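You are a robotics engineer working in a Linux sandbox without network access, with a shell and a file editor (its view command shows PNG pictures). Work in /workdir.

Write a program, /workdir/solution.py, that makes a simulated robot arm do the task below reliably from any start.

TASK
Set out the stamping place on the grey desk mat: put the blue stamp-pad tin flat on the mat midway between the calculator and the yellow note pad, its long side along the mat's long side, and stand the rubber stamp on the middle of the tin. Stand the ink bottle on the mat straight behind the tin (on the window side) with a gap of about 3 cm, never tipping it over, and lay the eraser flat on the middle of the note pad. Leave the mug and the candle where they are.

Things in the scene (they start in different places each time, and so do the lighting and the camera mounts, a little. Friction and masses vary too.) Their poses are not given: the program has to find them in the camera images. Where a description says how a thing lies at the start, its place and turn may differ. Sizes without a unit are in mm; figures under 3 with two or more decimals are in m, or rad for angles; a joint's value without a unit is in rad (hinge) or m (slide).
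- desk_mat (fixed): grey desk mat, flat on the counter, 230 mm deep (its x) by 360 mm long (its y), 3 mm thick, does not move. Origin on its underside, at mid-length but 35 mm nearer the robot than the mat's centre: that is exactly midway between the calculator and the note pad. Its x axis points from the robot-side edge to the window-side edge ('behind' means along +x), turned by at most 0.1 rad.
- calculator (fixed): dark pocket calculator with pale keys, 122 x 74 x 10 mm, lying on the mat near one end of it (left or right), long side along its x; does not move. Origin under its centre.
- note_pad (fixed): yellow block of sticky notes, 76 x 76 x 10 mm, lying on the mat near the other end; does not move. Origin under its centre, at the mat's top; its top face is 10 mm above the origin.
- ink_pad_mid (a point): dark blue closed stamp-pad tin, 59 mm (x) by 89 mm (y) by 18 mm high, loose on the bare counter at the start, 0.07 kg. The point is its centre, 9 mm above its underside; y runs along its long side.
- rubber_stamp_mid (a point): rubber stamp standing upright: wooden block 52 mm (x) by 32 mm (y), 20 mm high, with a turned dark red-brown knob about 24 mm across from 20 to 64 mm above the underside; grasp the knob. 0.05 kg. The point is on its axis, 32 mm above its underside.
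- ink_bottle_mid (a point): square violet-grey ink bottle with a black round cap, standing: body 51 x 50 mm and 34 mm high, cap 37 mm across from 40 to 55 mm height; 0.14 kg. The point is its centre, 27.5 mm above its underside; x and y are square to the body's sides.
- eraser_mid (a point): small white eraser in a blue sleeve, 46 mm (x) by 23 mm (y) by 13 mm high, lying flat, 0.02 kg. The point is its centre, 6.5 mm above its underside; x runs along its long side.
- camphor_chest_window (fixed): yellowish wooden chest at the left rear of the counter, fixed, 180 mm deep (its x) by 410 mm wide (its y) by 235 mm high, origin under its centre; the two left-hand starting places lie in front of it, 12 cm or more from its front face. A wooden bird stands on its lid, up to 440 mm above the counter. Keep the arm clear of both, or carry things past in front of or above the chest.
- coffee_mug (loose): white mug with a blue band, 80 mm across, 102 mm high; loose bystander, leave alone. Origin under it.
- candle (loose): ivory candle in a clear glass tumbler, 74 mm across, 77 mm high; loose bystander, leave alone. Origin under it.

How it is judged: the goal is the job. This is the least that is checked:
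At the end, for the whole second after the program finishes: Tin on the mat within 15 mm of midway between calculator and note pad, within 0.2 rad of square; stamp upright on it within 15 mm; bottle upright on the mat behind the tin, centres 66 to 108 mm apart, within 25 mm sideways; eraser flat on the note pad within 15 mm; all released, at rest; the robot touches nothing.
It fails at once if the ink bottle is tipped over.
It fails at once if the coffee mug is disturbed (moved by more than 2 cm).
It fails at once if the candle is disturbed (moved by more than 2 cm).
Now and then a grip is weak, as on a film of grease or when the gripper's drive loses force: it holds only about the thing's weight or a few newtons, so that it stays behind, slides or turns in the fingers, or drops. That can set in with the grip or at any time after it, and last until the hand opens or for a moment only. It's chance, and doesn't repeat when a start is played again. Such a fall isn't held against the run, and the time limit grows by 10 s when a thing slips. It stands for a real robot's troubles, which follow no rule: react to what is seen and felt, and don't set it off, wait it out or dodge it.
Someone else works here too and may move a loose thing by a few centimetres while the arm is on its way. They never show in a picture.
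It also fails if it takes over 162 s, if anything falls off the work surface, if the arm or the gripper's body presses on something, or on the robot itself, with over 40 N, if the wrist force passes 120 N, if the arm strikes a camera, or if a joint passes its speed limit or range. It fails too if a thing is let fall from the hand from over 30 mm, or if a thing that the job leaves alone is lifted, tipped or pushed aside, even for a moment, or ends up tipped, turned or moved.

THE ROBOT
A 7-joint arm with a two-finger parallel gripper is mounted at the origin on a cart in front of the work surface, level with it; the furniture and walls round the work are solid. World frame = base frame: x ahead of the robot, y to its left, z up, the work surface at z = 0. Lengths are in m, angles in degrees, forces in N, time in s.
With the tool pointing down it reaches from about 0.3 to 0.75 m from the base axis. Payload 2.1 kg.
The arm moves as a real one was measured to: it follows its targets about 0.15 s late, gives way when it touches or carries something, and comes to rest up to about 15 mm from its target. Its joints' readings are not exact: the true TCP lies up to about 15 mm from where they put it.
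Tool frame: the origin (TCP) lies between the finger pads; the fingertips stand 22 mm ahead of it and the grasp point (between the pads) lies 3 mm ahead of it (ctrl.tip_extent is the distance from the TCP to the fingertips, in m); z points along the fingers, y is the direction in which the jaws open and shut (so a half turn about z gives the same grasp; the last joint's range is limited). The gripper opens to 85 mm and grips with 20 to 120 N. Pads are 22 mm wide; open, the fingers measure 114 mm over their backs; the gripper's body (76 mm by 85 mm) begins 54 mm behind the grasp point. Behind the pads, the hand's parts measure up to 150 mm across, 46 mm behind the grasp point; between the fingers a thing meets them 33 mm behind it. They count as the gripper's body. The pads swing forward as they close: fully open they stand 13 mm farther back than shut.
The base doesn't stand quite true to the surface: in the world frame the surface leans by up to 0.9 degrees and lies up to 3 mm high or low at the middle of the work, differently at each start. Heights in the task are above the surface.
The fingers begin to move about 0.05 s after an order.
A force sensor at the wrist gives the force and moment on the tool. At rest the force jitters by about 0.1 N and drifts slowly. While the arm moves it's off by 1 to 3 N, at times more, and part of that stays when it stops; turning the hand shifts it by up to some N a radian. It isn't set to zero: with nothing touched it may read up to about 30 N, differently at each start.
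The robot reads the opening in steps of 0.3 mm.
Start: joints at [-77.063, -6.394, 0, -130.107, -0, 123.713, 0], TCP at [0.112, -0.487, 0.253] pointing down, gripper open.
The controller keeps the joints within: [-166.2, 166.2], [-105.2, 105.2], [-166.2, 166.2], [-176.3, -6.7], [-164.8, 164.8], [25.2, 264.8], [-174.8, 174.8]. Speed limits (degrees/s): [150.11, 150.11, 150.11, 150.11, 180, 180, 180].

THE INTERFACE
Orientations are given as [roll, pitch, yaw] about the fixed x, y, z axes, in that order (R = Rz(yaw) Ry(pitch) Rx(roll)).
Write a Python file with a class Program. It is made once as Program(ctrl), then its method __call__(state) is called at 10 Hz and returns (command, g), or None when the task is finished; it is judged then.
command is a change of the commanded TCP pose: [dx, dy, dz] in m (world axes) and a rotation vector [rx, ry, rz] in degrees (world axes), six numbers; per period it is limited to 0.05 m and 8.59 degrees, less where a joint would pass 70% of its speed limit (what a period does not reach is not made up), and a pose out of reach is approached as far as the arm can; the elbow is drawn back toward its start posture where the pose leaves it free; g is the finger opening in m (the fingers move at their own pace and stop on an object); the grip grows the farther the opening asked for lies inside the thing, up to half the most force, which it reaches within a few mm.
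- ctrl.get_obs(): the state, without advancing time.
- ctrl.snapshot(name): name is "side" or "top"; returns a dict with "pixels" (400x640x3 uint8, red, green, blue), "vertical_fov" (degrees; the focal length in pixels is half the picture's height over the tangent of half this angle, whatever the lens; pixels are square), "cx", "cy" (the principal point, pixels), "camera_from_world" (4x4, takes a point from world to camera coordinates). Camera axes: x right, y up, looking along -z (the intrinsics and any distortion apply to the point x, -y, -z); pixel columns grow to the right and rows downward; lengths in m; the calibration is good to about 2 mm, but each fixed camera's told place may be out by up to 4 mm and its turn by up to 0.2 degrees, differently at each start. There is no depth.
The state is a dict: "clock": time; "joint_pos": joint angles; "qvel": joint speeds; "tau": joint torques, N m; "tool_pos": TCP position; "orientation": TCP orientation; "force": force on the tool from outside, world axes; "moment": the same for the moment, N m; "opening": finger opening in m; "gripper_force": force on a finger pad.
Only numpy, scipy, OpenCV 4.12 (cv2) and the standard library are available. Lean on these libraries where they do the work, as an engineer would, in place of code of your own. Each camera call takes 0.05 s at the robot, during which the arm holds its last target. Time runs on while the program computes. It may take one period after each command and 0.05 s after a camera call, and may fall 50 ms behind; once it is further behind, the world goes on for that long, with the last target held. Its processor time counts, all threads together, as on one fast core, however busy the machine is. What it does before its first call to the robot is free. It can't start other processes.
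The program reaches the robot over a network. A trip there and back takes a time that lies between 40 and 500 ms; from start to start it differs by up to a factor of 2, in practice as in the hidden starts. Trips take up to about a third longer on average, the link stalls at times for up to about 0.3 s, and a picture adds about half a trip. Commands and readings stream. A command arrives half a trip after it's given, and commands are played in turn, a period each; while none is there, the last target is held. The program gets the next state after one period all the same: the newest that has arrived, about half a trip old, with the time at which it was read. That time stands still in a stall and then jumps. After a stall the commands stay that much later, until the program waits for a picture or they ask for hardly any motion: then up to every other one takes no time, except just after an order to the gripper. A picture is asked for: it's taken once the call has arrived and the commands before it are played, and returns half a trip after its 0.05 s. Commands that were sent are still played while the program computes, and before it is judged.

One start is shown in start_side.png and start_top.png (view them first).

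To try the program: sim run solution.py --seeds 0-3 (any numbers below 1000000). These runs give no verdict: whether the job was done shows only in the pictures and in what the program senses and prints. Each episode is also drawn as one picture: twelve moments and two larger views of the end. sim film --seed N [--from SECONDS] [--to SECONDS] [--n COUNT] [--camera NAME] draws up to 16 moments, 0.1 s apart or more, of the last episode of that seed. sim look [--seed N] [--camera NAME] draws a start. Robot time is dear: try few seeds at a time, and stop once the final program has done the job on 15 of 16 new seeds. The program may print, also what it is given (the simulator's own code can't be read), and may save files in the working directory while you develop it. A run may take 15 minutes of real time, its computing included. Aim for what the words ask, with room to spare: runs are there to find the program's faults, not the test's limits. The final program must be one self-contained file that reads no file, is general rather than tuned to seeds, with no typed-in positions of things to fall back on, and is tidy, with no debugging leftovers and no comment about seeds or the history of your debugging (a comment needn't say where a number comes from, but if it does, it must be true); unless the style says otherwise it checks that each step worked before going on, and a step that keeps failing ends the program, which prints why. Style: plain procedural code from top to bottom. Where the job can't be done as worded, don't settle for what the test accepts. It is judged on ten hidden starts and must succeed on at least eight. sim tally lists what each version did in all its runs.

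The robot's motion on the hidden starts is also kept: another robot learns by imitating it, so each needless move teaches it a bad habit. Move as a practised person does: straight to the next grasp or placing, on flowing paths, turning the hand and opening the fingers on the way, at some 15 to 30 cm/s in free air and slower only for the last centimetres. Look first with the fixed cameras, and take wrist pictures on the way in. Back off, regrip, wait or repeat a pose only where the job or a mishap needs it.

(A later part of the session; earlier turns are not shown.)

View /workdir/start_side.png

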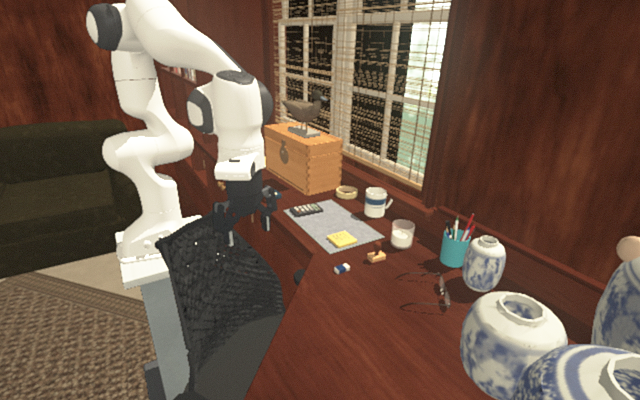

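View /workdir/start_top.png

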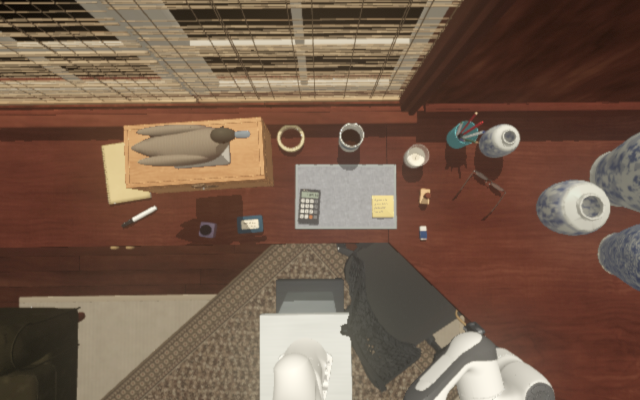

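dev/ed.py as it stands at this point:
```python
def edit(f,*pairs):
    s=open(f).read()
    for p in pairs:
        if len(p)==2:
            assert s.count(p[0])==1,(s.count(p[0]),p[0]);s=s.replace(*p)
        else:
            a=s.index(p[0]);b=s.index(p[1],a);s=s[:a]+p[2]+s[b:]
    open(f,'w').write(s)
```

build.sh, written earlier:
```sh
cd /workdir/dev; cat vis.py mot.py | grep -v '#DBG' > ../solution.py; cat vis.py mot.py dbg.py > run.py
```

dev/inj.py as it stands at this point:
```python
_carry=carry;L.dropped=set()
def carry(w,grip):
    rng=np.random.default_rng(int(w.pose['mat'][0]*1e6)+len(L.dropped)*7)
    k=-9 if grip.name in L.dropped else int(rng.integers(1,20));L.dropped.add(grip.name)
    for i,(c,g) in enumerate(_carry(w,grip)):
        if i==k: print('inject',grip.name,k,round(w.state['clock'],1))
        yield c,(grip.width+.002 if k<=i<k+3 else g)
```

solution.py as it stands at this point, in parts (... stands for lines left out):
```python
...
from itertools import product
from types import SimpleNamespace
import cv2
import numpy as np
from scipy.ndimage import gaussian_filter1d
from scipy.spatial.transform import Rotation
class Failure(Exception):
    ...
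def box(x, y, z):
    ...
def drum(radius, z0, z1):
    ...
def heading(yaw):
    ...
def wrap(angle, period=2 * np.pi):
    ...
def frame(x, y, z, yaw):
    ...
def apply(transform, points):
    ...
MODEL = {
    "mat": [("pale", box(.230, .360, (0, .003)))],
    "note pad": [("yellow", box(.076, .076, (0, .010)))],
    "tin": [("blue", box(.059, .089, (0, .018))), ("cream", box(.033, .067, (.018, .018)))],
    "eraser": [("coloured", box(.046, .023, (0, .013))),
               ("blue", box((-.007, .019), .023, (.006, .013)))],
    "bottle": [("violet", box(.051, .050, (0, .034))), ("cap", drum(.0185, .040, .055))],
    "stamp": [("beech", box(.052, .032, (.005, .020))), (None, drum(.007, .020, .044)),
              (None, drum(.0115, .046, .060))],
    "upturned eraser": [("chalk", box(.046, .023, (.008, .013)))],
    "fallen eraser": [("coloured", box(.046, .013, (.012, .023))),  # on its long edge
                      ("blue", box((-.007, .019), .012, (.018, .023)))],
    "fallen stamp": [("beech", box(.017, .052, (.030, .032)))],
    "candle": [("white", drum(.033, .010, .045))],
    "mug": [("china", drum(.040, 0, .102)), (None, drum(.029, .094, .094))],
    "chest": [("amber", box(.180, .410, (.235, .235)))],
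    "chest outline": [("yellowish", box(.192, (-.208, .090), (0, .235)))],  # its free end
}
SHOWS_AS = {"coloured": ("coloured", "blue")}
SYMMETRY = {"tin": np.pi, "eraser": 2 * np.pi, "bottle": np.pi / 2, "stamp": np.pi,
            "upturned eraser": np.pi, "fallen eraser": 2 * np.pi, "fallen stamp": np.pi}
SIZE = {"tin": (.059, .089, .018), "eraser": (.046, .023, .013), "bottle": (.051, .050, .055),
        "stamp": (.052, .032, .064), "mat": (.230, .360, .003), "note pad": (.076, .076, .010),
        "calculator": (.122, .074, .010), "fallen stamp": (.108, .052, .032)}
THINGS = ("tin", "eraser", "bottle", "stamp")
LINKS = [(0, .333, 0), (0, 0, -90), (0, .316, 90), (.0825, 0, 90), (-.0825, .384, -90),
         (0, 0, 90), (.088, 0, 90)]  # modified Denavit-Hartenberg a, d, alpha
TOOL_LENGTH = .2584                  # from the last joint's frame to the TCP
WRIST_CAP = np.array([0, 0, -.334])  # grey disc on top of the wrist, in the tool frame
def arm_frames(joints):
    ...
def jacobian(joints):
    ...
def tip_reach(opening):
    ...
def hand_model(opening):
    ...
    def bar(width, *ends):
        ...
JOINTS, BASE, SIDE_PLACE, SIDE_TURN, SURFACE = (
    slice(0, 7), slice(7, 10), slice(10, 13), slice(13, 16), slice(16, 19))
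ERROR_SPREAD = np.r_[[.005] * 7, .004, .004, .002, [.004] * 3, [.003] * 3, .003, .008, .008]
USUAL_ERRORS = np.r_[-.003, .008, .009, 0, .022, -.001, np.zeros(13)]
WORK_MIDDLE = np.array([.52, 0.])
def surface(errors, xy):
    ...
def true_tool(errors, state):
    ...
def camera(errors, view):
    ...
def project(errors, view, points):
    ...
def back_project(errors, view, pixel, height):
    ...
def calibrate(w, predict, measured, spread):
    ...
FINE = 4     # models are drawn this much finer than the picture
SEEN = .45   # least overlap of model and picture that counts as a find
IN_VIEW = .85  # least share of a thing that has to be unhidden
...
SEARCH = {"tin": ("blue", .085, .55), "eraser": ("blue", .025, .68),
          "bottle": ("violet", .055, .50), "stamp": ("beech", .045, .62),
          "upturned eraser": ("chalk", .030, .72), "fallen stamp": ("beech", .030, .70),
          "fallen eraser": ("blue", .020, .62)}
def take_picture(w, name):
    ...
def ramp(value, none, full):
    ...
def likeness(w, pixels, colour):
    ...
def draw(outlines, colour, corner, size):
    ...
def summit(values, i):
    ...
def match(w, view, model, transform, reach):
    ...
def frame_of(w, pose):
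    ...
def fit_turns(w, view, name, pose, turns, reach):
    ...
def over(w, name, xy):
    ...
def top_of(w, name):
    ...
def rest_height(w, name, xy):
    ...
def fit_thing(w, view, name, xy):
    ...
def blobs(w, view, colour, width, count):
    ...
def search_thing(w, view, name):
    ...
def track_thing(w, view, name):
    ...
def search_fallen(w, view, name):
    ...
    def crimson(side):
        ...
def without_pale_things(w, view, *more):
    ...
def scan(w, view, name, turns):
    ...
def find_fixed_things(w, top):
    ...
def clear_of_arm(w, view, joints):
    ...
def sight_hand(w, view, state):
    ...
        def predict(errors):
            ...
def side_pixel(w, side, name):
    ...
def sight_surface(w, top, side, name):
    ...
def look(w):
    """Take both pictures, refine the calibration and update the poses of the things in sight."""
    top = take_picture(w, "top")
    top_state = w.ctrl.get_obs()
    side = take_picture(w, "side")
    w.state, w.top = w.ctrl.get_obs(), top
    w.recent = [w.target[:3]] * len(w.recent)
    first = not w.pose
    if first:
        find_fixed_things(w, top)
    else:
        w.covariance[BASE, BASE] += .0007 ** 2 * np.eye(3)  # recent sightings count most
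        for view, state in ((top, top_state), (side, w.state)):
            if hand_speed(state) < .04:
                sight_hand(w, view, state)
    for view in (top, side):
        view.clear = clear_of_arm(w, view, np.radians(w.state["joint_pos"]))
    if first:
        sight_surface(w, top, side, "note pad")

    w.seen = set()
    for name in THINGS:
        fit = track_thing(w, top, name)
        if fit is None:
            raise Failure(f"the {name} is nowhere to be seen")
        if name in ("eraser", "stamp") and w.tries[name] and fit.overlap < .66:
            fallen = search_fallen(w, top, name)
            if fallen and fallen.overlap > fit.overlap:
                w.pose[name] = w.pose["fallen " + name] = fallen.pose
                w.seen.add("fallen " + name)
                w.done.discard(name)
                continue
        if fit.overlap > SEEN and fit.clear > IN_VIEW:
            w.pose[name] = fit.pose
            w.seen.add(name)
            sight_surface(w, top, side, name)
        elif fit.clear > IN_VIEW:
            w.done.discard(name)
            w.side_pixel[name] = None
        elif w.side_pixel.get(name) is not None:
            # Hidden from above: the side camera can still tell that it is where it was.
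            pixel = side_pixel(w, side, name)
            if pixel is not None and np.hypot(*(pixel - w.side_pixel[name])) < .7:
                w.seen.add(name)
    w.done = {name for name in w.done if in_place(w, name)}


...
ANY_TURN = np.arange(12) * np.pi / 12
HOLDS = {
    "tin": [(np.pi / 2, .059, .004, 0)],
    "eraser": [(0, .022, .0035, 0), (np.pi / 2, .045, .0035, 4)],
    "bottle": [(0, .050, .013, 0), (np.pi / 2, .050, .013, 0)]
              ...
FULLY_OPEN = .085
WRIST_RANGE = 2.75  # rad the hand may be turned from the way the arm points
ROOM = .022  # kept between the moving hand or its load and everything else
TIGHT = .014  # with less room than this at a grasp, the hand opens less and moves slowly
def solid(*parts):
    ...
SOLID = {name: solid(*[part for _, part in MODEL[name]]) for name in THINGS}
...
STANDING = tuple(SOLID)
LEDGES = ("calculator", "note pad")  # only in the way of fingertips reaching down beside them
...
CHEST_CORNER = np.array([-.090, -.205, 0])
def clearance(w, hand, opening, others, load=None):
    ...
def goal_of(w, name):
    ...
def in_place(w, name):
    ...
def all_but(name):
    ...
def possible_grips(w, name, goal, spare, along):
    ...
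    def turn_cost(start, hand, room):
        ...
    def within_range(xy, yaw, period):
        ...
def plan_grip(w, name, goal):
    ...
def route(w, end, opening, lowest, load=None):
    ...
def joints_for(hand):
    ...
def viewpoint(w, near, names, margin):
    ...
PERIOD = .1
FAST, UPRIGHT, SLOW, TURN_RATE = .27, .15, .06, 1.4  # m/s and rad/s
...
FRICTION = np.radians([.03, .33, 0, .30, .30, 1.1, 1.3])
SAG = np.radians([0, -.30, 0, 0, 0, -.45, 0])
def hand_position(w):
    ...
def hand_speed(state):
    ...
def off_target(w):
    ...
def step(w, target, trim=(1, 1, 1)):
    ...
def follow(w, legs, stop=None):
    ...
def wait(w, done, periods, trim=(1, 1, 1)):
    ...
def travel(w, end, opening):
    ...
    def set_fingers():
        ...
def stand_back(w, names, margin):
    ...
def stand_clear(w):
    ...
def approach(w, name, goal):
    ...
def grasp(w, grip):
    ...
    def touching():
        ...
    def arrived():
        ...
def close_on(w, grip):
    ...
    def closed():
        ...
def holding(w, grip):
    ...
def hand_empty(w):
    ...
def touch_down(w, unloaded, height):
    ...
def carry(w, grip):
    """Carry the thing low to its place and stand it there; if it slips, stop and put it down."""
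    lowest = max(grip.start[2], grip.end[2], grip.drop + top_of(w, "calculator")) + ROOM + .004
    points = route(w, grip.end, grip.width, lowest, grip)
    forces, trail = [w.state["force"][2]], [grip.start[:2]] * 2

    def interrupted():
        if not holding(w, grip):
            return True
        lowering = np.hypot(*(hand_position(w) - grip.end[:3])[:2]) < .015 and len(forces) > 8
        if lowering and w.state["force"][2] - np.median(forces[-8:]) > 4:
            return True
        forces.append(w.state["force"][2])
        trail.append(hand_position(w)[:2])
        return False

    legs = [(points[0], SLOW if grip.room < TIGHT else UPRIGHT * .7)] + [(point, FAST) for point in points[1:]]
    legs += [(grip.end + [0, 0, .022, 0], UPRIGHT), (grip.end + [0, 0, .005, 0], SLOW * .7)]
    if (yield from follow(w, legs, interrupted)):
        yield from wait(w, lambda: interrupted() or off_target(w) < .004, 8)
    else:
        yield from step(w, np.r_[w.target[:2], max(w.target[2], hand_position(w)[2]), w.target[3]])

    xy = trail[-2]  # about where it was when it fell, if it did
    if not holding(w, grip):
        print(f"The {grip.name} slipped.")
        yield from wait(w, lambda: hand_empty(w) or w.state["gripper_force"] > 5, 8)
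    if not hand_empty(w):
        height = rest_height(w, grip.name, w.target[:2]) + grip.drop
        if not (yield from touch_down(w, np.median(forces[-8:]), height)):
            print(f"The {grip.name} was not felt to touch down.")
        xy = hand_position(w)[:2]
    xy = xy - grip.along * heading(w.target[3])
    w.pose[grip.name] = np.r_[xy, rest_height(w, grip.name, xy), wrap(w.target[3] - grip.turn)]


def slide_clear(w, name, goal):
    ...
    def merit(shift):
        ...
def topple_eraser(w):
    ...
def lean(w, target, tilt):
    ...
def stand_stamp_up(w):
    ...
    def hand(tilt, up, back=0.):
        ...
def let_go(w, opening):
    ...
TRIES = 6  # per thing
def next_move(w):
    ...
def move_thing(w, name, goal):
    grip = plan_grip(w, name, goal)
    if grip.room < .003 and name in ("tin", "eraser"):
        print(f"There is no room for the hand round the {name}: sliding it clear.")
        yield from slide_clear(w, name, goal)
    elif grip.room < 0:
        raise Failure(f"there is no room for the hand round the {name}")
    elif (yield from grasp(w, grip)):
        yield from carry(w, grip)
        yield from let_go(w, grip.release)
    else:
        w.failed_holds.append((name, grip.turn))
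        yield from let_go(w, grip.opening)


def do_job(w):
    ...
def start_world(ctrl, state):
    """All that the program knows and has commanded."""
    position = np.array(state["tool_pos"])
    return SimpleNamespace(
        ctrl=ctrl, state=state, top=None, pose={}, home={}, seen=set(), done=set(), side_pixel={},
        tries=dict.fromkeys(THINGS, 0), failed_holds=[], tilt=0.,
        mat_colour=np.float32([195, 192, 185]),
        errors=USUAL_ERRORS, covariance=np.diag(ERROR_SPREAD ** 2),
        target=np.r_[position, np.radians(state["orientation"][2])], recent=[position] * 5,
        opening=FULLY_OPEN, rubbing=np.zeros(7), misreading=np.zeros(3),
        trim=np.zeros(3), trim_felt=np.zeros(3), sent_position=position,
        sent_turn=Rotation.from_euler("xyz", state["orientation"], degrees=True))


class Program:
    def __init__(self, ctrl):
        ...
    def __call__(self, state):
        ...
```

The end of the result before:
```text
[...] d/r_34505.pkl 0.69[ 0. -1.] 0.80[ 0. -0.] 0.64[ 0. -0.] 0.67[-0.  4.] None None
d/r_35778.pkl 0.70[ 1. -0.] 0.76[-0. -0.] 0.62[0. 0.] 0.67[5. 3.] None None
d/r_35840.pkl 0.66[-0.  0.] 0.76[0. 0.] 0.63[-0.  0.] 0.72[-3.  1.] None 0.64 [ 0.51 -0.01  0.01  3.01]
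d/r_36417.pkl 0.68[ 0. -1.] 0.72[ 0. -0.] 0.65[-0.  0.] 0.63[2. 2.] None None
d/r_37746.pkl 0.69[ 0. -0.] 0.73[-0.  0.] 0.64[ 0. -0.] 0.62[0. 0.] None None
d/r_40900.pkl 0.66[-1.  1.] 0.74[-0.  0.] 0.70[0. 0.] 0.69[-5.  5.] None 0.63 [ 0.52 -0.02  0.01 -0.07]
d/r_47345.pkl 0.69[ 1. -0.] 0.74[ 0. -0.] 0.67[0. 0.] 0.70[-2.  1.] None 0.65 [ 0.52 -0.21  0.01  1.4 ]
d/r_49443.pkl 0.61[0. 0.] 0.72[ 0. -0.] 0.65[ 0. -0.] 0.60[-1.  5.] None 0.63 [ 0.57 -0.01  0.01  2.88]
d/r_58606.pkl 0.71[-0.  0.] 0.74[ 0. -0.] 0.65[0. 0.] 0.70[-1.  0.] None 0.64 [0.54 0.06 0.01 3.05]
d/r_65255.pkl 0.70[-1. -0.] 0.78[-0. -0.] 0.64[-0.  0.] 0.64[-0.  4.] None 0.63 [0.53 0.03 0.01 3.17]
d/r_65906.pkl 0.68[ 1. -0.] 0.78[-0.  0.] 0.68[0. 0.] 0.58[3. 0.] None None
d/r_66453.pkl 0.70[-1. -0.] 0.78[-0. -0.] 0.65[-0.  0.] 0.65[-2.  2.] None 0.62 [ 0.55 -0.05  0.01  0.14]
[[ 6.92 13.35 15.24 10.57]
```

```bash
cd /workdir/dev; python3 - <<'E'
from ed import edit
edit('mot.py',('''        if name in ("eraser", "stamp") and w.tries[name] and fit.overlap < .66:''','''        doubtful = fit.overlap < (.66 if name in w.upset else SEEN)
        if name in ("eraser", "stamp") and w.tries[name] and doubtful:'''),
('''        print(f"The {grip.name} slipped.")
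''','''        print(f"The {grip.name} slipped.")
        w.upset.add(grip.name)
'''),
('''        w.failed_holds.append((name, grip.turn))
''','''        w.upset.add(name)
        w.failed_holds.append((name, grip.turn))
'''),
('''        yield from carry(w, grip)
''','''        w.upset.discard(name)
        yield from carry(w, grip)
'''),
('''        ctrl=ctrl, state''','''        sent_turn=Rot''','''        ctrl=ctrl, state=state,
        top=None, mat_colour=np.float32([195, 192, 185]),  # last top picture, and what is grey
        pose={}, home={},  # where the things are, and where they were at the start
        seen=set(), side_pixel={},  # what the last look confirmed; places in the side picture
        done=set(), upset=set(),  # things in place; things that slipped or were grasped badly
        tries=dict.fromkeys(THINGS, 0), failed_holds=[],
        errors=USUAL_ERRORS, covariance=np.diag(ERROR_SPREAD ** 2),
        target=np.r_[position, np.radians(state["orientation"][2])], recent=[position] * 5,
        tilt=0., opening=FULLY_OPEN,
        rubbing=np.zeros(7), misreading=np.zeros(3), trim=np.zeros(3), trim_felt=np.zeros(3),
        sent_position=position,
'''))
E
sh build.sh; sed -i 's/L.dropped=set()/L.dropped=set()/; s/k=-9 if grip.name in L.dropped/k=-9 if grip.name in L.dropped or "fallen" in grip.name/' inj.py; cat run.py inj.py > force.py; cd ..; rm data/r_*; sim run dev/force.py --seeds 17,18; cat solution.py
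```

```text
seed 17: ran (94.29 s, 1.88 s of it while the program computed)
  peaks (forces smoothed over 0.04 s; joint_speed as a share of its limit): {'wrist_N': 12.25, 'joint_speed': 0.55}
  printed:
    inject tin 6 10.1
    The tin slipped.
    inject eraser 9 28.1
    The eraser slipped.
    inject bottle 11 44.0
    inject stamp 7 53.0
    The stamp slipped.
    The stamp has fallen on its side.
    The stamp has fallen on its side.
    The stamping place is set out.
    30269 tin [ 2.5 -3.8] eraser [-0.1  1.1] bottle [0.2 0.9] stamp [-2.6  1.5] yaw 0.012
seed 18: ran (110.7 s, 2.14 s of it while the program computed)
  peaks (forces smoothed over 0.04 s; joint_speed as a share of its limit): {'wrist_N': 10.4, 'joint_speed': 0.57}; upsets: ['ink_pad was moved 35 mm at 5.6 s']
  printed:
    inject tin 6 11.2
    The tin slipped.
    inject eraser 16 29.1
    inject bottle 12 44.8
    The bottle slipped.
    inject stamp 8 61.4
    The stamp slipped.
    The stamp has fallen on its side.
    The fingers did not close on the stamp as planned.
    The stamp has fallen on its side.
    The stamping place is set out.
    26637 tin [3.1 0.8] eraser [-0.   0.5] bottle [-1.5  1.5] stamp [-1.9  4.1] yaw 0.004
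seed 17 drawn, picture: /workdir/pics/film_43_17.png
seed 18 drawn, picture: /workdir/pics/film_43_18.png
2 run
"""Set out a stamping place: tin, eraser, ink bottle and stamp, one pick and place each.

Things are found by drawing simple models of them and matching these to the colours in the top
picture. The same matching finds the wrist in the top picture and the hand in the side picture;
a Kalman filter turns that into the errors of the joint readings and the lie of the surface.
Motion is written as generators that yield one command per period; do_job() is the whole plan.

A pose is [x, y, z, yaw] in m and rad; a thing's z is its underside's height above the surface.
"""
from itertools import product
from types import SimpleNamespace

import cv2
import numpy as np
from scipy.ndimage import gaussian_filter1d
from scipy.spatial.transform import Rotation


class Failure(Exception):
    """A step cannot be done; the message says why."""


# ---------------------------------------------------------------- shapes

def box(x, y, z):
    """Corners of a box; each extent is (from, to), or a size centred on zero."""
    return np.array(list(product(*[(-e / 2, e / 2) if np.isscalar(e) else e for e in (x, y, z)])))


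def drum(radius, z0, z1):
    turns = np.linspace(0, 2 * np.pi, 16, endpoint=False)
    return np.array([[radius * np.cos(a), radius * np.sin(a), z] for z in (z0, z1) for a in turns])


def heading(yaw):
    return np.array([np.cos(yaw), np.sin(yaw)])


def wrap(angle, period=2 * np.pi):
    return (angle + period / 2) % period - period / 2


def frame(x, y, z, yaw):
    c, s = heading(yaw)
    return np.array([[c, -s, 0, x], [s, c, 0, y], [0, 0, 1, z], [0, 0, 0, 1]])


def apply(transform, points):
    return points @ transform[:3, :3].T + transform[:3, 3]


# A model is a list of (colour, convex part), drawn in this order; colour None only covers.
MODEL = {
    "mat": [("pale", box(.230, .360, (0, .003)))],
    "note pad": [("yellow", box(.076, .076, (0, .010)))],
    "tin": [("blue", box(.059, .089, (0, .018))), ("cream", box(.033, .067, (.018, .018)))],
    "eraser": [("coloured", box(.046, .023, (0, .013))),
               ("blue", box((-.007, .019), .023, (.006, .013)))],
    "bottle": [("violet", box(.051, .050, (0, .034))), ("cap", drum(.0185, .040, .055))],
    "stamp": [("beech", box(.052, .032, (.005, .020))), (None, drum(.007, .020, .044)),
              (None, drum(.0115, .046, .060))],
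    "upturned eraser": [("chalk", box(.046, .023, (.008, .013)))],
    "fallen eraser": [("coloured", box(.046, .013, (.012, .023))),  # on its long edge
                      ("blue", box((-.007, .019), .012, (.018, .023)))],
    "fallen stamp": [("beech", box(.017, .052, (.030, .032)))],
    "candle": [("white", drum(.033, .010, .045))],
    "mug": [("china", drum(.040, 0, .102)), (None, drum(.029, .094, .094))],
    "chest": [("amber", box(.180, .410, (.235, .235)))],
    "chest outline": [("yellowish", box(.192, (-.208, .090), (0, .235)))],  # its free end
}
SHOWS_AS = {"coloured": ("coloured", "blue")}
SYMMETRY = {"tin": np.pi, "eraser": 2 * np.pi, "bottle": np.pi / 2, "stamp": np.pi,
            "upturned eraser": np.pi, "fallen eraser": 2 * np.pi, "fallen stamp": np.pi}
SIZE = {"tin": (.059, .089, .018), "eraser": (.046, .023, .013), "bottle": (.051, .050, .055),
        "stamp": (.052, .032, .064), "mat": (.230, .360, .003), "note pad": (.076, .076, .010),
        "calculator": (.122, .074, .010), "fallen stamp": (.108, .052, .032)}
THINGS = ("tin", "eraser", "bottle", "stamp")


# ---------------------------------------------------------------- the robot's geometry

LINKS = [(0, .333, 0), (0, 0, -90), (0, .316, 90), (.0825, 0, 90), (-.0825, .384, -90),
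         (0, 0, 90), (.088, 0, 90)]  # modified Denavit-Hartenberg a, d, alpha
TOOL_LENGTH = .2584                  # from the last joint's frame to the TCP
WRIST_CAP = np.array([0, 0, -.334])  # grey disc on top of the wrist, in the tool frame


def arm_frames(joints):
    """The seven joint frames, then the tool frame."""
    frames = [np.eye(4)]
    for (a, d, alpha), angle in zip(LINKS, joints):
        c, s = heading(np.radians(alpha))
        twist = np.array([[1, 0, 0, a], [0, c, -s, 0], [0, s, c, 0], [0, 0, 0, 1]])
        frames.append(frames[-1] @ twist @ frame(0, 0, d, angle))
    return frames[1:] + [frames[-1] @ frame(0, 0, TOOL_LENGTH, 0)]


def jacobian(joints):
    frames = np.array(arm_frames(joints))
    axes, levers = frames[:7, :3, 2], frames[7, :3, 3] - frames[:7, :3, 3]
    return np.hstack([np.cross(axes, levers), axes]).T


def tip_reach(opening):
    """How far the fingertips stand ahead of the TCP: they swing forward as they close."""
    return np.sqrt(.0575 ** 2 - (opening / 2 - .0057) ** 2) - .0352


def hand_model(opening):
    gap, tip = opening / 2, tip_reach(opening)
    swing = (.085 - opening) * 9.4 - .12
    knuckle = np.array([.0306, -.0857]) + .0317 * heading(swing)

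    def bar(width, *ends):
        return np.vstack([box(width, .010, .010) + [0, y, z] for y, z in ends])

    finger = [("black", bar(.020, (.0306, -.0857), knuckle)),
              ("black", bar(.027, knuckle, (gap + .0255, tip - .051))),
              ("black", bar(.037, (.0132, -.0797), (gap + .0075, tip - .0445))),
              ("black", bar(.018, (gap + .0255, tip - .051), (gap + .0075, tip - .0445),
                            (gap + .010, tip - .030))),
              ("black", box(.022, (gap + .006, gap + .013), (tip - .0375, tip - .002))),
              (None, box(.022, (gap, gap + .006), (tip - .0375, tip)))]
    body = [("black", drum(.0375, -.151, -.110)), ("black", box(.032, .072, (-.110, -.070)))]
    return body + finger + [(colour, part * [1, -1, 1]) for colour, part in finger]


# ---------------------------------------------------------------- calibration

# The top camera defines the world. Estimated against it are the errors of the joint readings,
# of the base's place and of the side camera's pose, and the surface's height and two slopes.
JOINTS, BASE, SIDE_PLACE, SIDE_TURN, SURFACE = (
    slice(0, 7), slice(7, 10), slice(10, 13), slice(13, 16), slice(16, 19))
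ERROR_SPREAD = np.r_[[.005] * 7, .004, .004, .002, [.004] * 3, [.003] * 3, .003, .008, .008]
USUAL_ERRORS = np.r_[-.003, .008, .009, 0, .022, -.001, np.zeros(13)]
WORK_MIDDLE = np.array([.52, 0.])


def surface(errors, xy):
    height, *slope = errors[SURFACE]
    return height + (xy - WORK_MIDDLE) @ slope


def true_tool(errors, state):
    tool = arm_frames(np.radians(state["joint_pos"]) + errors[JOINTS])[-1]
    tool[:3, 3] += errors[BASE]
    return tool


def camera(errors, view):
    correction = np.eye(4)
    if view.name == "side":
        correction[:3, :3] = cv2.Rodrigues(errors[SIDE_TURN])[0]
        correction[:3, 3] = errors[SIDE_PLACE]
    return correction @ view.camera_from_world


def project(errors, view, points):
    local = apply(camera(errors, view), points)
    return view.centre + view.focal * local[..., :2] * [-1, 1] / local[..., 2:]


def back_project(errors, view, pixel, height):
    """The point seen at this pixel that lies at this height above the surface."""
    mount = np.linalg.inv(camera(errors, view))
    ray = mount[:3, :3] @ np.r_[(pixel - view.centre) * [1, -1] / view.focal, -1]
    point = mount[:3, 3]
    for _ in range(2):
        point = point + ray * (surface(errors, point[:2]) + height - point[2]) / ray[2]
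    return point


def calibrate(w, predict, measured, spread):
    """One Kalman update of the errors from predict(errors) = measured; outliers count less."""
    expected = np.atleast_1d(predict(w.errors))
    slope = np.array([(predict(w.errors + step) - expected) / 1e-4
                      for step in 1e-4 * np.eye(len(w.errors))]).T
    miss = measured - expected
    variance = slope @ w.covariance @ slope.T + spread ** 2 * np.eye(len(miss))
    variance *= max(1, miss @ np.linalg.solve(variance, miss) / 9) ** 2
    gain = w.covariance @ slope.T @ np.linalg.inv(variance)
    w.errors = w.errors + gain @ miss
    w.covariance = w.covariance - gain @ slope @ w.covariance


# ---------------------------------------------------------------- vision

FINE = 4     # models are drawn this much finer than the picture
SEEN = .45   # least overlap of model and picture that counts as a find
IN_VIEW = .85  # least share of a thing that has to be unhidden
# To search for a thing: the colour and width of the patch it makes, and the overlap it takes.
SEARCH = {"tin": ("blue", .085, .55), "eraser": ("blue", .025, .68),
          "bottle": ("violet", .055, .50), "stamp": ("beech", .045, .62),
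          "upturned eraser": ("chalk", .030, .72), "fallen stamp": ("beech", .030, .70),
          "fallen eraser": ("blue", .020, .62)}


def take_picture(w, name):
    shot = w.ctrl.snapshot(name)
    pixels = shot["pixels"].astype(np.float32)
    return SimpleNamespace(
        name=name, pixels=pixels, camera_from_world=np.array(shot["camera_from_world"]),
        centre=np.array([shot["cx"], shot["cy"]]), clear=np.ones(pixels.shape[:2], np.float32),
        focal=len(pixels) / 2 / np.tan(np.radians(shot["vertical_fov"]) / 2))


def ramp(value, none, full):
    return np.clip((value - none) / (full - none), 0, 1)


def likeness(w, pixels, colour):
    """How much each pixel is of this colour, 0 to 1. Ratios keep it steady under shadows."""
    r, g, b = np.moveaxis((pixels + 3) / w.mat_colour, -1, 0)
    redness, blueness = (r - g) / (r + g), (b - r) / (b + r)
    hue = (g - b) / np.maximum(r - b, .02)  # of warm colours: 0 is red, 1 is yellow
    if colour == "blue":
        return ramp(blueness, .01, .10) * ramp(redness, .02, -.04)
    if colour == "cream":
        return ramp(blueness, .06, .01) * ramp(redness, .16, .08) * ramp(g, .50, .70)
    if colour == "white":
        return ramp(np.abs(blueness), .14, .09) * ramp(g, .65, .90)
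    if colour == "china":
        return ramp(blueness, -.10, -.04) * ramp(g, .25, .45)
    if colour == "amber":
        return ramp(np.abs(redness - .11), .08, .05) * ramp(blueness, -.16, -.22) * ramp(g, .5, .65)
    if colour == "yellowish":
        return ramp(hue, .27, .38)
    if colour == "coloured":
        return ramp(blueness, -.17, -.05)
    if colour == "violet":
        return ramp((b - g) / (b + g), .01, .04) * ramp(redness, -.10, -.04)
    if colour == "cap":
        return ramp(np.abs(redness), .22, .11) * ramp(g, .56, .38) * ramp((b - g) / (b + g), .06, .02)
    if colour == "black":
        return ramp(np.abs(redness), .22, .11) * ramp(b, .50, .34)
    if colour == "not counter":
        return ramp(np.percentile(redness, 75) - redness, .07, .17)
    if colour == "red":
        return ramp(redness, .08, .15) * ramp(hue, .48, .36)
    if colour == "chalk":
        around = cv2.morphologyEx(b, cv2.MORPH_OPEN, np.ones((11, 11), np.uint8))
        return ramp(blueness, -.10, -.04) * ramp(b / around, 1.10, 1.18) * ramp(g, .55, .70)
    if colour == "grey":
        return ramp(redness, .20, .08) * ramp(g, 1., .70) * ramp(g, .25, .40)
    if colour == "beech":
        return ramp(redness, .19, .11) * ramp(blueness, -.06, -.11) * ramp(g, .40, .65)
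    if colour == "yellow":
        return ramp((g - b) / (g + b), .04, .12) * ramp(redness, .16, .08) * ramp(g, .45, .65)
    return ramp(redness, .18, .06) * ramp(g, .15, .30)


def draw(outlines, colour, corner, size):
    """Where the model shows this colour, and the same with a narrow border round it."""
    canvas = np.zeros(size[::-1] * FINE, np.uint8)
    for own, outline in outlines:
        points = np.rint(((outline - corner + .5) * FINE - .5) * 16).astype(np.int32)
        shown = own in SHOWS_AS.get(colour, (colour,))
        cv2.fillConvexPoly(canvas, cv2.convexHull(points), 255 * shown, shift=4)
    wider = cv2.dilate(canvas, np.ones((4 * FINE + 1,) * 2, np.uint8))
    return [cv2.resize(image, tuple(size), interpolation=cv2.INTER_AREA).astype(np.float32) / 255
            for image in (canvas, wider)]


def summit(values, i):
    """The index of a peak, refined by a parabola."""
    if not 0 < i < len(values) - 1:
        return float(i)
    a, b, c = values[i - 1:i + 2]
    return i + .5 * (c - a) / max(2 * b - a - c, 1e-9)


def match(w, view, model, transform, reach):
    """Slide the drawn model by up to reach pixels to where it fits the picture best."""
    outlines = [(c, project(w.errors, view, apply(transform, part))) for c, part in model]
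    points = np.vstack([outline for _, outline in outlines])
    corner = np.floor(points.min(0)).astype(int) - 3
    size = np.ceil(points.max(0)).astype(int) + 4 - corner
    window = tuple(size + 2 * reach), tuple(corner + (size - 1) / 2)
    pixels, clear = cv2.getRectSubPix(view.pixels, *window), cv2.getRectSubPix(view.clear, *window)
    layers = [(likeness(w, pixels, colour), *draw(outlines, colour, corner, size))
              for colour in sorted({colour for colour, _ in model if colour})]
    scores = sum(cv2.matchTemplate(clear * seen, 2 * body - wider, cv2.TM_CCORR)
                 for seen, body, wider in layers)
    _, score, _, (u, v) = cv2.minMaxLoc(scores)
    at = np.s_[v:v + size[1], u:u + size[0]]
    overlaps = [(clear[at] * np.minimum(seen[at], body)).sum()
                / ((clear[at] * np.maximum(seen[at] * wider, body)).sum() + 1)
                for seen, body, wider in layers]
    area = sum(wider for _, _, wider in layers)
    return SimpleNamespace(
        shift=np.array([summit(scores[v], u), summit(scores[:, u], v)]) - reach, score=score,
        overlap=np.prod(overlaps) ** (1 / len(layers)), clear=(clear[at] * area).sum() / area.sum())


def frame_of(w, pose):
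    return frame(*pose[:2], surface(w.errors, pose[:2]) + pose[2], pose[3])


def fit_turns(w, view, name, pose, turns, reach):
< truncated lines 332-800 >
... if stop() cut it short."""
    poses, times = [w.target], [0.]
    for pose, speed in legs:
        way = pose - poses[-1]
        swing = np.arctan2(pose[1], pose[0]) - np.arctan2(poses[-1][1], poses[-1][0])
        turn = max(abs(way[3]), .8 * abs(way[3] - swing))
        times.append(times[-1] + max(np.linalg.norm(way[:3]) / speed, turn / TURN_RATE, 1e-6))
        poses.append(pose)
    clock = np.arange(-2 * PERIOD, times[-1] + 3 * PERIOD, PERIOD)
    path = np.transpose([np.interp(clock, times, values) for values in np.transpose(poses)])
    path = gaussian_filter1d(path, 1.4, axis=0, mode="nearest", radius=3)
    path[-1] = poses[-1]
    for target in path:
        yield from step(w, target)
        if stop and stop():
            return False
    return True


def wait(w, done, periods, trim=(1, 1, 1)):
    """Hold the pose until done(), for so many periods at most; whether it came to that."""
    for _ in range(periods):
        if done():
            return True
        yield from step(w, w.target, trim)
    return done()


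def travel(w, end, opening):
    """Take the empty hand up and over to end, setting the fingers once they are clear."""
    points = route(w, end, max(opening, w.opening), end[2])

    def set_fingers():
        if hand_position(w)[2] > points[0][2] - .015:
            w.opening = opening

    yield from follow(w, [(points[0], UPRIGHT)] + [(p, FAST) for p in points[1:]], set_fingers)
    w.opening = opening
    yield from wait(w, lambda: hand_speed(w.state) < .03 and off_target(w) < .015, 10)


def stand_back(w, names, margin):
    """Draw the hand back from these things and look at them."""
    above = np.r_[w.target[:2], max(w.target[2], .1), w.target[3]]
    yield from travel(w, viewpoint(w, above, names, margin), w.opening)
    look(w)


def stand_clear(w):
    """Draw the hand back from the whole counter and look."""
    bearing = np.clip(np.arctan2(w.target[1], w.target[0]), -.6, .6)
    yield from travel(w, np.r_[.33 * heading(bearing), .15, w.target[3]], w.opening)
    look(w)


def approach(w, name, goal):
    """Go to just short of a thing and look there, for it may have been moved."""
    grip = plan_grip(w, name, goal)
    above = np.r_[grip.start[:2], top_of(w, name) + .06, grip.start[3]]
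    if w.side_pixel.get(name) is None or grip.room < TIGHT:
        above = viewpoint(w, above, [name], .035 if w.tries[name] else .012)
    yield from travel(w, above, grip.opening)
    look(w)
    forms = {name, "fallen " + name}
    if not forms & w.seen:
        yield from stand_back(w, [name], .035)
    if not forms & w.seen:
        yield from stand_clear(w)
    if not forms & w.seen:
        raise Failure(f"the {name} is nowhere to be seen in a position it can be taken from")


def grasp(w, grip):
    """Come down round the thing and close on it; whether it is between the pads as planned."""
    w.opening = grip.opening
    above = top_of(w, grip.name) + tip_reach(grip.opening) + ROOM
    points = route(w, grip.start, grip.opening, above)
    if points[0][2] <= w.target[2]:
        points = points[1:]
    unloaded = w.state["force"][2]

    def touching():
        return w.state["force"][2] - unloaded > 6

    def arrived():
        return np.linalg.norm(hand_position(w) - grip.start[:3]) < .003

    legs = [(point, UPRIGHT) for point in points]
    legs += [(grip.start + [0, 0, .02, 0], SLOW if grip.room < TIGHT else UPRIGHT), (grip.start, SLOW)]
    if (yield from follow(w, legs, touching)):
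        yield from wait(w, lambda: arrived() or touching(), 10)
    if touching():
        here = hand_position(w)
        yield from step(w, np.r_[here + [0, 0, .002], w.target[3]], trim=0)
        if here[2] > grip.start[2] + .005:
            print(f"A finger came down on the {grip.name}.")
            return False
        # The counter is nearer than it looked: leave room for the pads to swing forward.
        rise = tip_reach(grip.width) - tip_reach(grip.opening)
        yield from follow(w, [(w.target + [0, 0, rise, 0], SLOW)])

    held = yield from close_on(w, grip)
    higher = hand_position(w)[2] - grip.start[2]
    grip.drop, grip.end[2] = grip.drop + higher, grip.end[2] + higher
    if not held:
        print(f"The fingers did not close on the {grip.name} as planned.")
    return held


def close_on(w, grip):
    """Shut the fingers until they press and stand still; whether at the planned width."""
    w.opening = grip.width - .018
    readings = [np.inf]

    def closed():
        readings.append(w.state["opening"])
        return w.state["gripper_force"] > 5 and abs(readings[-1] - readings[-2]) < .001

    yield from wait(w, closed, 12, trim=0)
    return holding(w, grip)


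def holding(w, grip):
    return abs(w.state["opening"] - grip.width) < .005


def hand_empty(w):
    return w.state["opening"] < w.opening + .002


def touch_down(w, unloaded, height):
    """Lower the hand until the load is felt to stand, at about this height; whether it was."""
    while w.state["force"][2] - unloaded < (2 if hand_position(w)[2] < height + .006 else 3.5):
        if w.target[2] < height - .014:
            return False
        fall = .004 if w.target[2] > height + .02 else .0015
        yield from step(w, w.target - [0, 0, fall, 0], trim=(1, 1, 0))
    return True


def carry(w, grip):
    """Carry the thing low to its place and stand it there; if it slips, stop and put it down."""
    lowest = max(grip.start[2], grip.end[2], grip.drop + top_of(w, "calculator")) + ROOM + .004
    points = route(w, grip.end, grip.width, lowest, grip)
    forces, trail = [w.state["force"][2]], [grip.start[:2]] * 2

    def interrupted():
        if not holding(w, grip):
            return True
        lowering = np.hypot(*(hand_position(w) - grip.end[:3])[:2]) < .015 and len(forces) > 8
        if lowering and w.state["force"][2] - np.median(forces[-8:]) > 4:
            return True
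        forces.append(w.state["force"][2])
        trail.append(hand_position(w)[:2])
        return False

    legs = [(points[0], SLOW if grip.room < TIGHT else UPRIGHT * .7)] + [(point, FAST) for point in points[1:]]
    legs += [(grip.end + [0, 0, .022, 0], UPRIGHT), (grip.end + [0, 0, .005, 0], SLOW * .7)]
    if (yield from follow(w, legs, interrupted)):
        yield from wait(w, lambda: interrupted() or off_target(w) < .004, 8)
    else:
        yield from step(w, np.r_[w.target[:2], max(w.target[2], hand_position(w)[2]), w.target[3]])

    xy = trail[-2]  # about where it was when it fell, if it did
    if not holding(w, grip):
        print(f"The {grip.name} slipped.")
        w.upset.add(grip.name)
        yield from wait(w, lambda: hand_empty(w) or w.state["gripper_force"] > 5, 8)
    if not hand_empty(w):
        height = rest_height(w, grip.name, w.target[:2]) + grip.drop
        if not (yield from touch_down(w, np.median(forces[-8:]), height)):
            print(f"The {grip.name} was not felt to touch down.")
        xy = hand_position(w)[:2]
    xy = xy - grip.along * heading(w.target[3])
    w.pose[grip.name] = np.r_[xy, rest_height(w, grip.name, xy), wrap(w.target[3] - grip.turn)]


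def slide_clear(w, name, goal):
    """Draw a flat thing out of a cramped place with the shut fingertips pressed on top of it."""
    pose, others = w.pose[name], all_but(name)

    def merit(shift):
        trial = SimpleNamespace(**{**vars(w), "pose": {**w.pose, name: pose + shift}})
        off_middle = abs(pose[0] + shift[0] - WORK_MIDDLE[0])  # keeps it from the counter's edge
        return min(plan_grip(trial, name, goal).room, ROOM) - .05 * off_middle

    shift = max((np.r_[.035 * heading(angle), 0, 0] for angle in 2 * ANY_TURN), key=merit)
    yaws = np.arctan2(pose[1], pose[0]) + np.linspace(-WRIST_RANGE, WRIST_RANGE, 25)
    press = max((np.r_[pose[:2], top_of(w, name) + tip_reach(0), yaw] for yaw in yaws),
                key=lambda hand: clearance(w, hand, 0, others) - .003 * abs(hand[3] - w.target[3]))
    yield from travel(w, press + [0, 0, ROOM, 0], 0)
    unloaded = w.state["force"][2]
    yield from follow(w, [(press + [0, 0, .006, 0], SLOW)])
    if (yield from touch_down(w, unloaded, press[2])):
        for target in np.linspace(w.target, w.target + shift, 10):
            yield from step(w, target, trim=0)
        yield from wait(w, lambda: off_target(w) < .005, 4, trim=0)
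        w.pose[name] = pose + shift


def topple_eraser(w):
    """Tip the eraser from its long edge onto its face with the shut fingertips."""
    pose = w.pose["fallen eraser"]
    bearing = np.arctan2(pose[1], pose[0])
    top = np.r_[pose[:2], pose[2] + .018 + tip_reach(0), bearing + wrap(pose[3] - bearing, np.pi)]
    across = np.r_[.022 * heading(pose[3] + np.pi / 2), 0, 0]
    push = min(across, -across, key=lambda way: rest_height(w, "eraser", (pose + 1.5 * way)[:2]))
    yield from travel(w, top - push + [0, 0, .03, 0], 0)
    unloaded = w.state["force"]
    yield from follow(w, [(top - push, SLOW), (top + .4 * push, SLOW / 2)],
                      lambda: np.linalg.norm(w.state["force"] - unloaded) > 8)


def lean(w, target, tilt):
    """Ease the hand to a pose while tilting it about the line its jaws move along."""
    start, start_tilt = w.target, w.tilt
    periods = 10 + int(abs(tilt - start_tilt) / .08)
    for share in (1 - np.cos(np.linspace(0, np.pi, periods))) / 2:
        w.tilt = start_tilt + share * (tilt - start_tilt)
        yield from step(w, start + share * (target - start))


def stand_stamp_up(w):
    """Take the fallen stamp by its block with the hand aslant and swing it upright."""
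    pose, chest = w.pose["fallen stamp"], w.pose["chest"]
    free = np.r_[apply(frame(*chest), CHEST_CORNER + [-.135, .08, 0]), chest[3] + np.pi / 2]
    if np.hypot(*(pose - free)[:2]) > .02 or abs(wrap(pose[3] - free[3], np.pi)) > .12:
        # The swing needs the free stretch of counter along the chest's front.
        yield from move_thing(w, "fallen stamp", free)
        w.pose["stamp"] = w.pose["fallen stamp"]
        return

    grip = SimpleNamespace(width=SIZE["stamp"][0])
    yaw = w.target[3] + wrap(pose[3] - w.target[3], np.pi)
    slant = np.radians(48) * np.sign(np.cos(yaw - pose[3]))

    def hand(tilt, up, back=0.):
        behind = (tip_reach(grip.width) + back) * np.r_[np.sin(tilt) * heading(yaw), np.cos(tilt)]
        return np.r_[pose[:3] + np.r_[.003 * heading(pose[3]), .012 + up] + behind, yaw]

    yield from travel(w, hand(0, .07), FULLY_OPEN)
    yield from lean(w, hand(slant, .04), slant)
    yield from follow(w, [(hand(slant, 0), SLOW)])
    yield from wait(w, lambda: np.linalg.norm(hand_position(w) - w.target[:3]) < .003, 10)
    if (yield from close_on(w, grip)):
        yield from follow(w, [(hand(slant, .03), SLOW)])
        yield from lean(w, hand(-slant, .03), -slant)
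        yield from follow(w, [(hand(-slant, .01), SLOW)])
        yield from touch_down(w, w.state["force"][2], hand(-slant, 0)[2])
    yield from let_go(w, FULLY_OPEN)
    yield from follow(w, [(hand(w.tilt, .02, .08), UPRIGHT)])
    yield from lean(w, w.target + [0, 0, .02, 0], 0)


def let_go(w, opening):
    w.opening = opening
    if not (yield from wait(w, lambda: w.state["opening"] > opening - .012, 15, trim=0)):
        raise Failure("the fingers do not open")


# ---------------------------------------------------------------- the job

TRIES = 6  # per thing


def next_move(w):
    """The next thing to move and where to, or None when all is in place."""
    if "tin" not in w.done:
        for name in ("stamp", "bottle"):
            if over(w, "mat", w.pose[name][:2]) and np.hypot(*(w.pose[name] - w.home[name])[:2]) > .08:
                return name, w.home[name]  # it is in the way of taking the tin again
    return next(((name, goal_of(w, name)) for name in THINGS if name not in w.done), None)


def move_thing(w, name, goal):
    grip = plan_grip(w, name, goal)
    if grip.room < .003 and name in ("tin", "eraser"):
        print(f"There is no room for the hand round the {name}: sliding it clear.")
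        yield from slide_clear(w, name, goal)
    elif grip.room < 0:
        raise Failure(f"there is no room for the hand round the {name}")
    elif (yield from grasp(w, grip)):
        w.upset.discard(name)
        yield from carry(w, grip)
        yield from let_go(w, grip.release)
    else:
        w.upset.add(name)
        w.failed_holds.append((name, grip.turn))
        yield from let_go(w, grip.opening)


def do_job(w):
    look(w)
    w.home = dict(w.pose)
    while move := next_move(w):
        name = move[0]
        yield from approach(w, *move)
        move = next_move(w)
        if move[0] != name:  # the look on the way in showed an earlier thing out of place
            continue
        if w.tries[name] == TRIES:
            raise Failure(f"the {name} is not in place after {TRIES} tries")
        w.tries[name] += 1
        w.done.discard(name)
        w.side_pixel[name] = None
        if name in w.seen:
            yield from move_thing(w, *move)
            if in_place(w, name):
                w.done.add(name)  # by the hand's reckoning; every later look checks it
        else:
            print(f"The {name} has fallen on its side.")
            yield from stand_stamp_up(w) if name == "stamp" else topple_eraser(w)

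        if not next_move(w):
            yield from stand_back(w, THINGS, .012)
            if w.done - w.seen:
                yield from stand_clear(w)
            if w.done - w.seen:
                raise Failure("the arm hides the result, so it cannot be checked")
    print("The stamping place is set out.")


def start_world(ctrl, state):
    """All that the program knows and has commanded."""
    position = np.array(state["tool_pos"])
    return SimpleNamespace(
        ctrl=ctrl, state=state,
        top=None, mat_colour=np.float32([195, 192, 185]),  # last top picture, and what is grey
        pose={}, home={},  # where the things are, and where they were at the start
        seen=set(), side_pixel={},  # what the last look confirmed; places in the side picture
        done=set(), upset=set(),  # things in place; things that slipped or were grasped badly
        tries=dict.fromkeys(THINGS, 0), failed_holds=[],
        errors=USUAL_ERRORS, covariance=np.diag(ERROR_SPREAD ** 2),
        target=np.r_[position, np.radians(state["orientation"][2])], recent=[position] * 5,
        tilt=0., opening=FULLY_OPEN,
        rubbing=np.zeros(7), misreading=np.zeros(3), trim=np.zeros(3), trim_felt=np.zeros(3),
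        sent_position=position,
        sent_turn=Rotation.from_euler("xyz", state["orientation"], degrees=True))


class Program:
    def __init__(self, ctrl):
        cv2.setNumThreads(1)
        self.world = start_world(ctrl, ctrl.get_obs())
        self.job = do_job(self.world)

    def __call__(self, state):
        self.world.state = state
        try:
            return next(self.job, None)
        except Failure as failure:
            print(f"Stopped: {failure}.")
            return None
```

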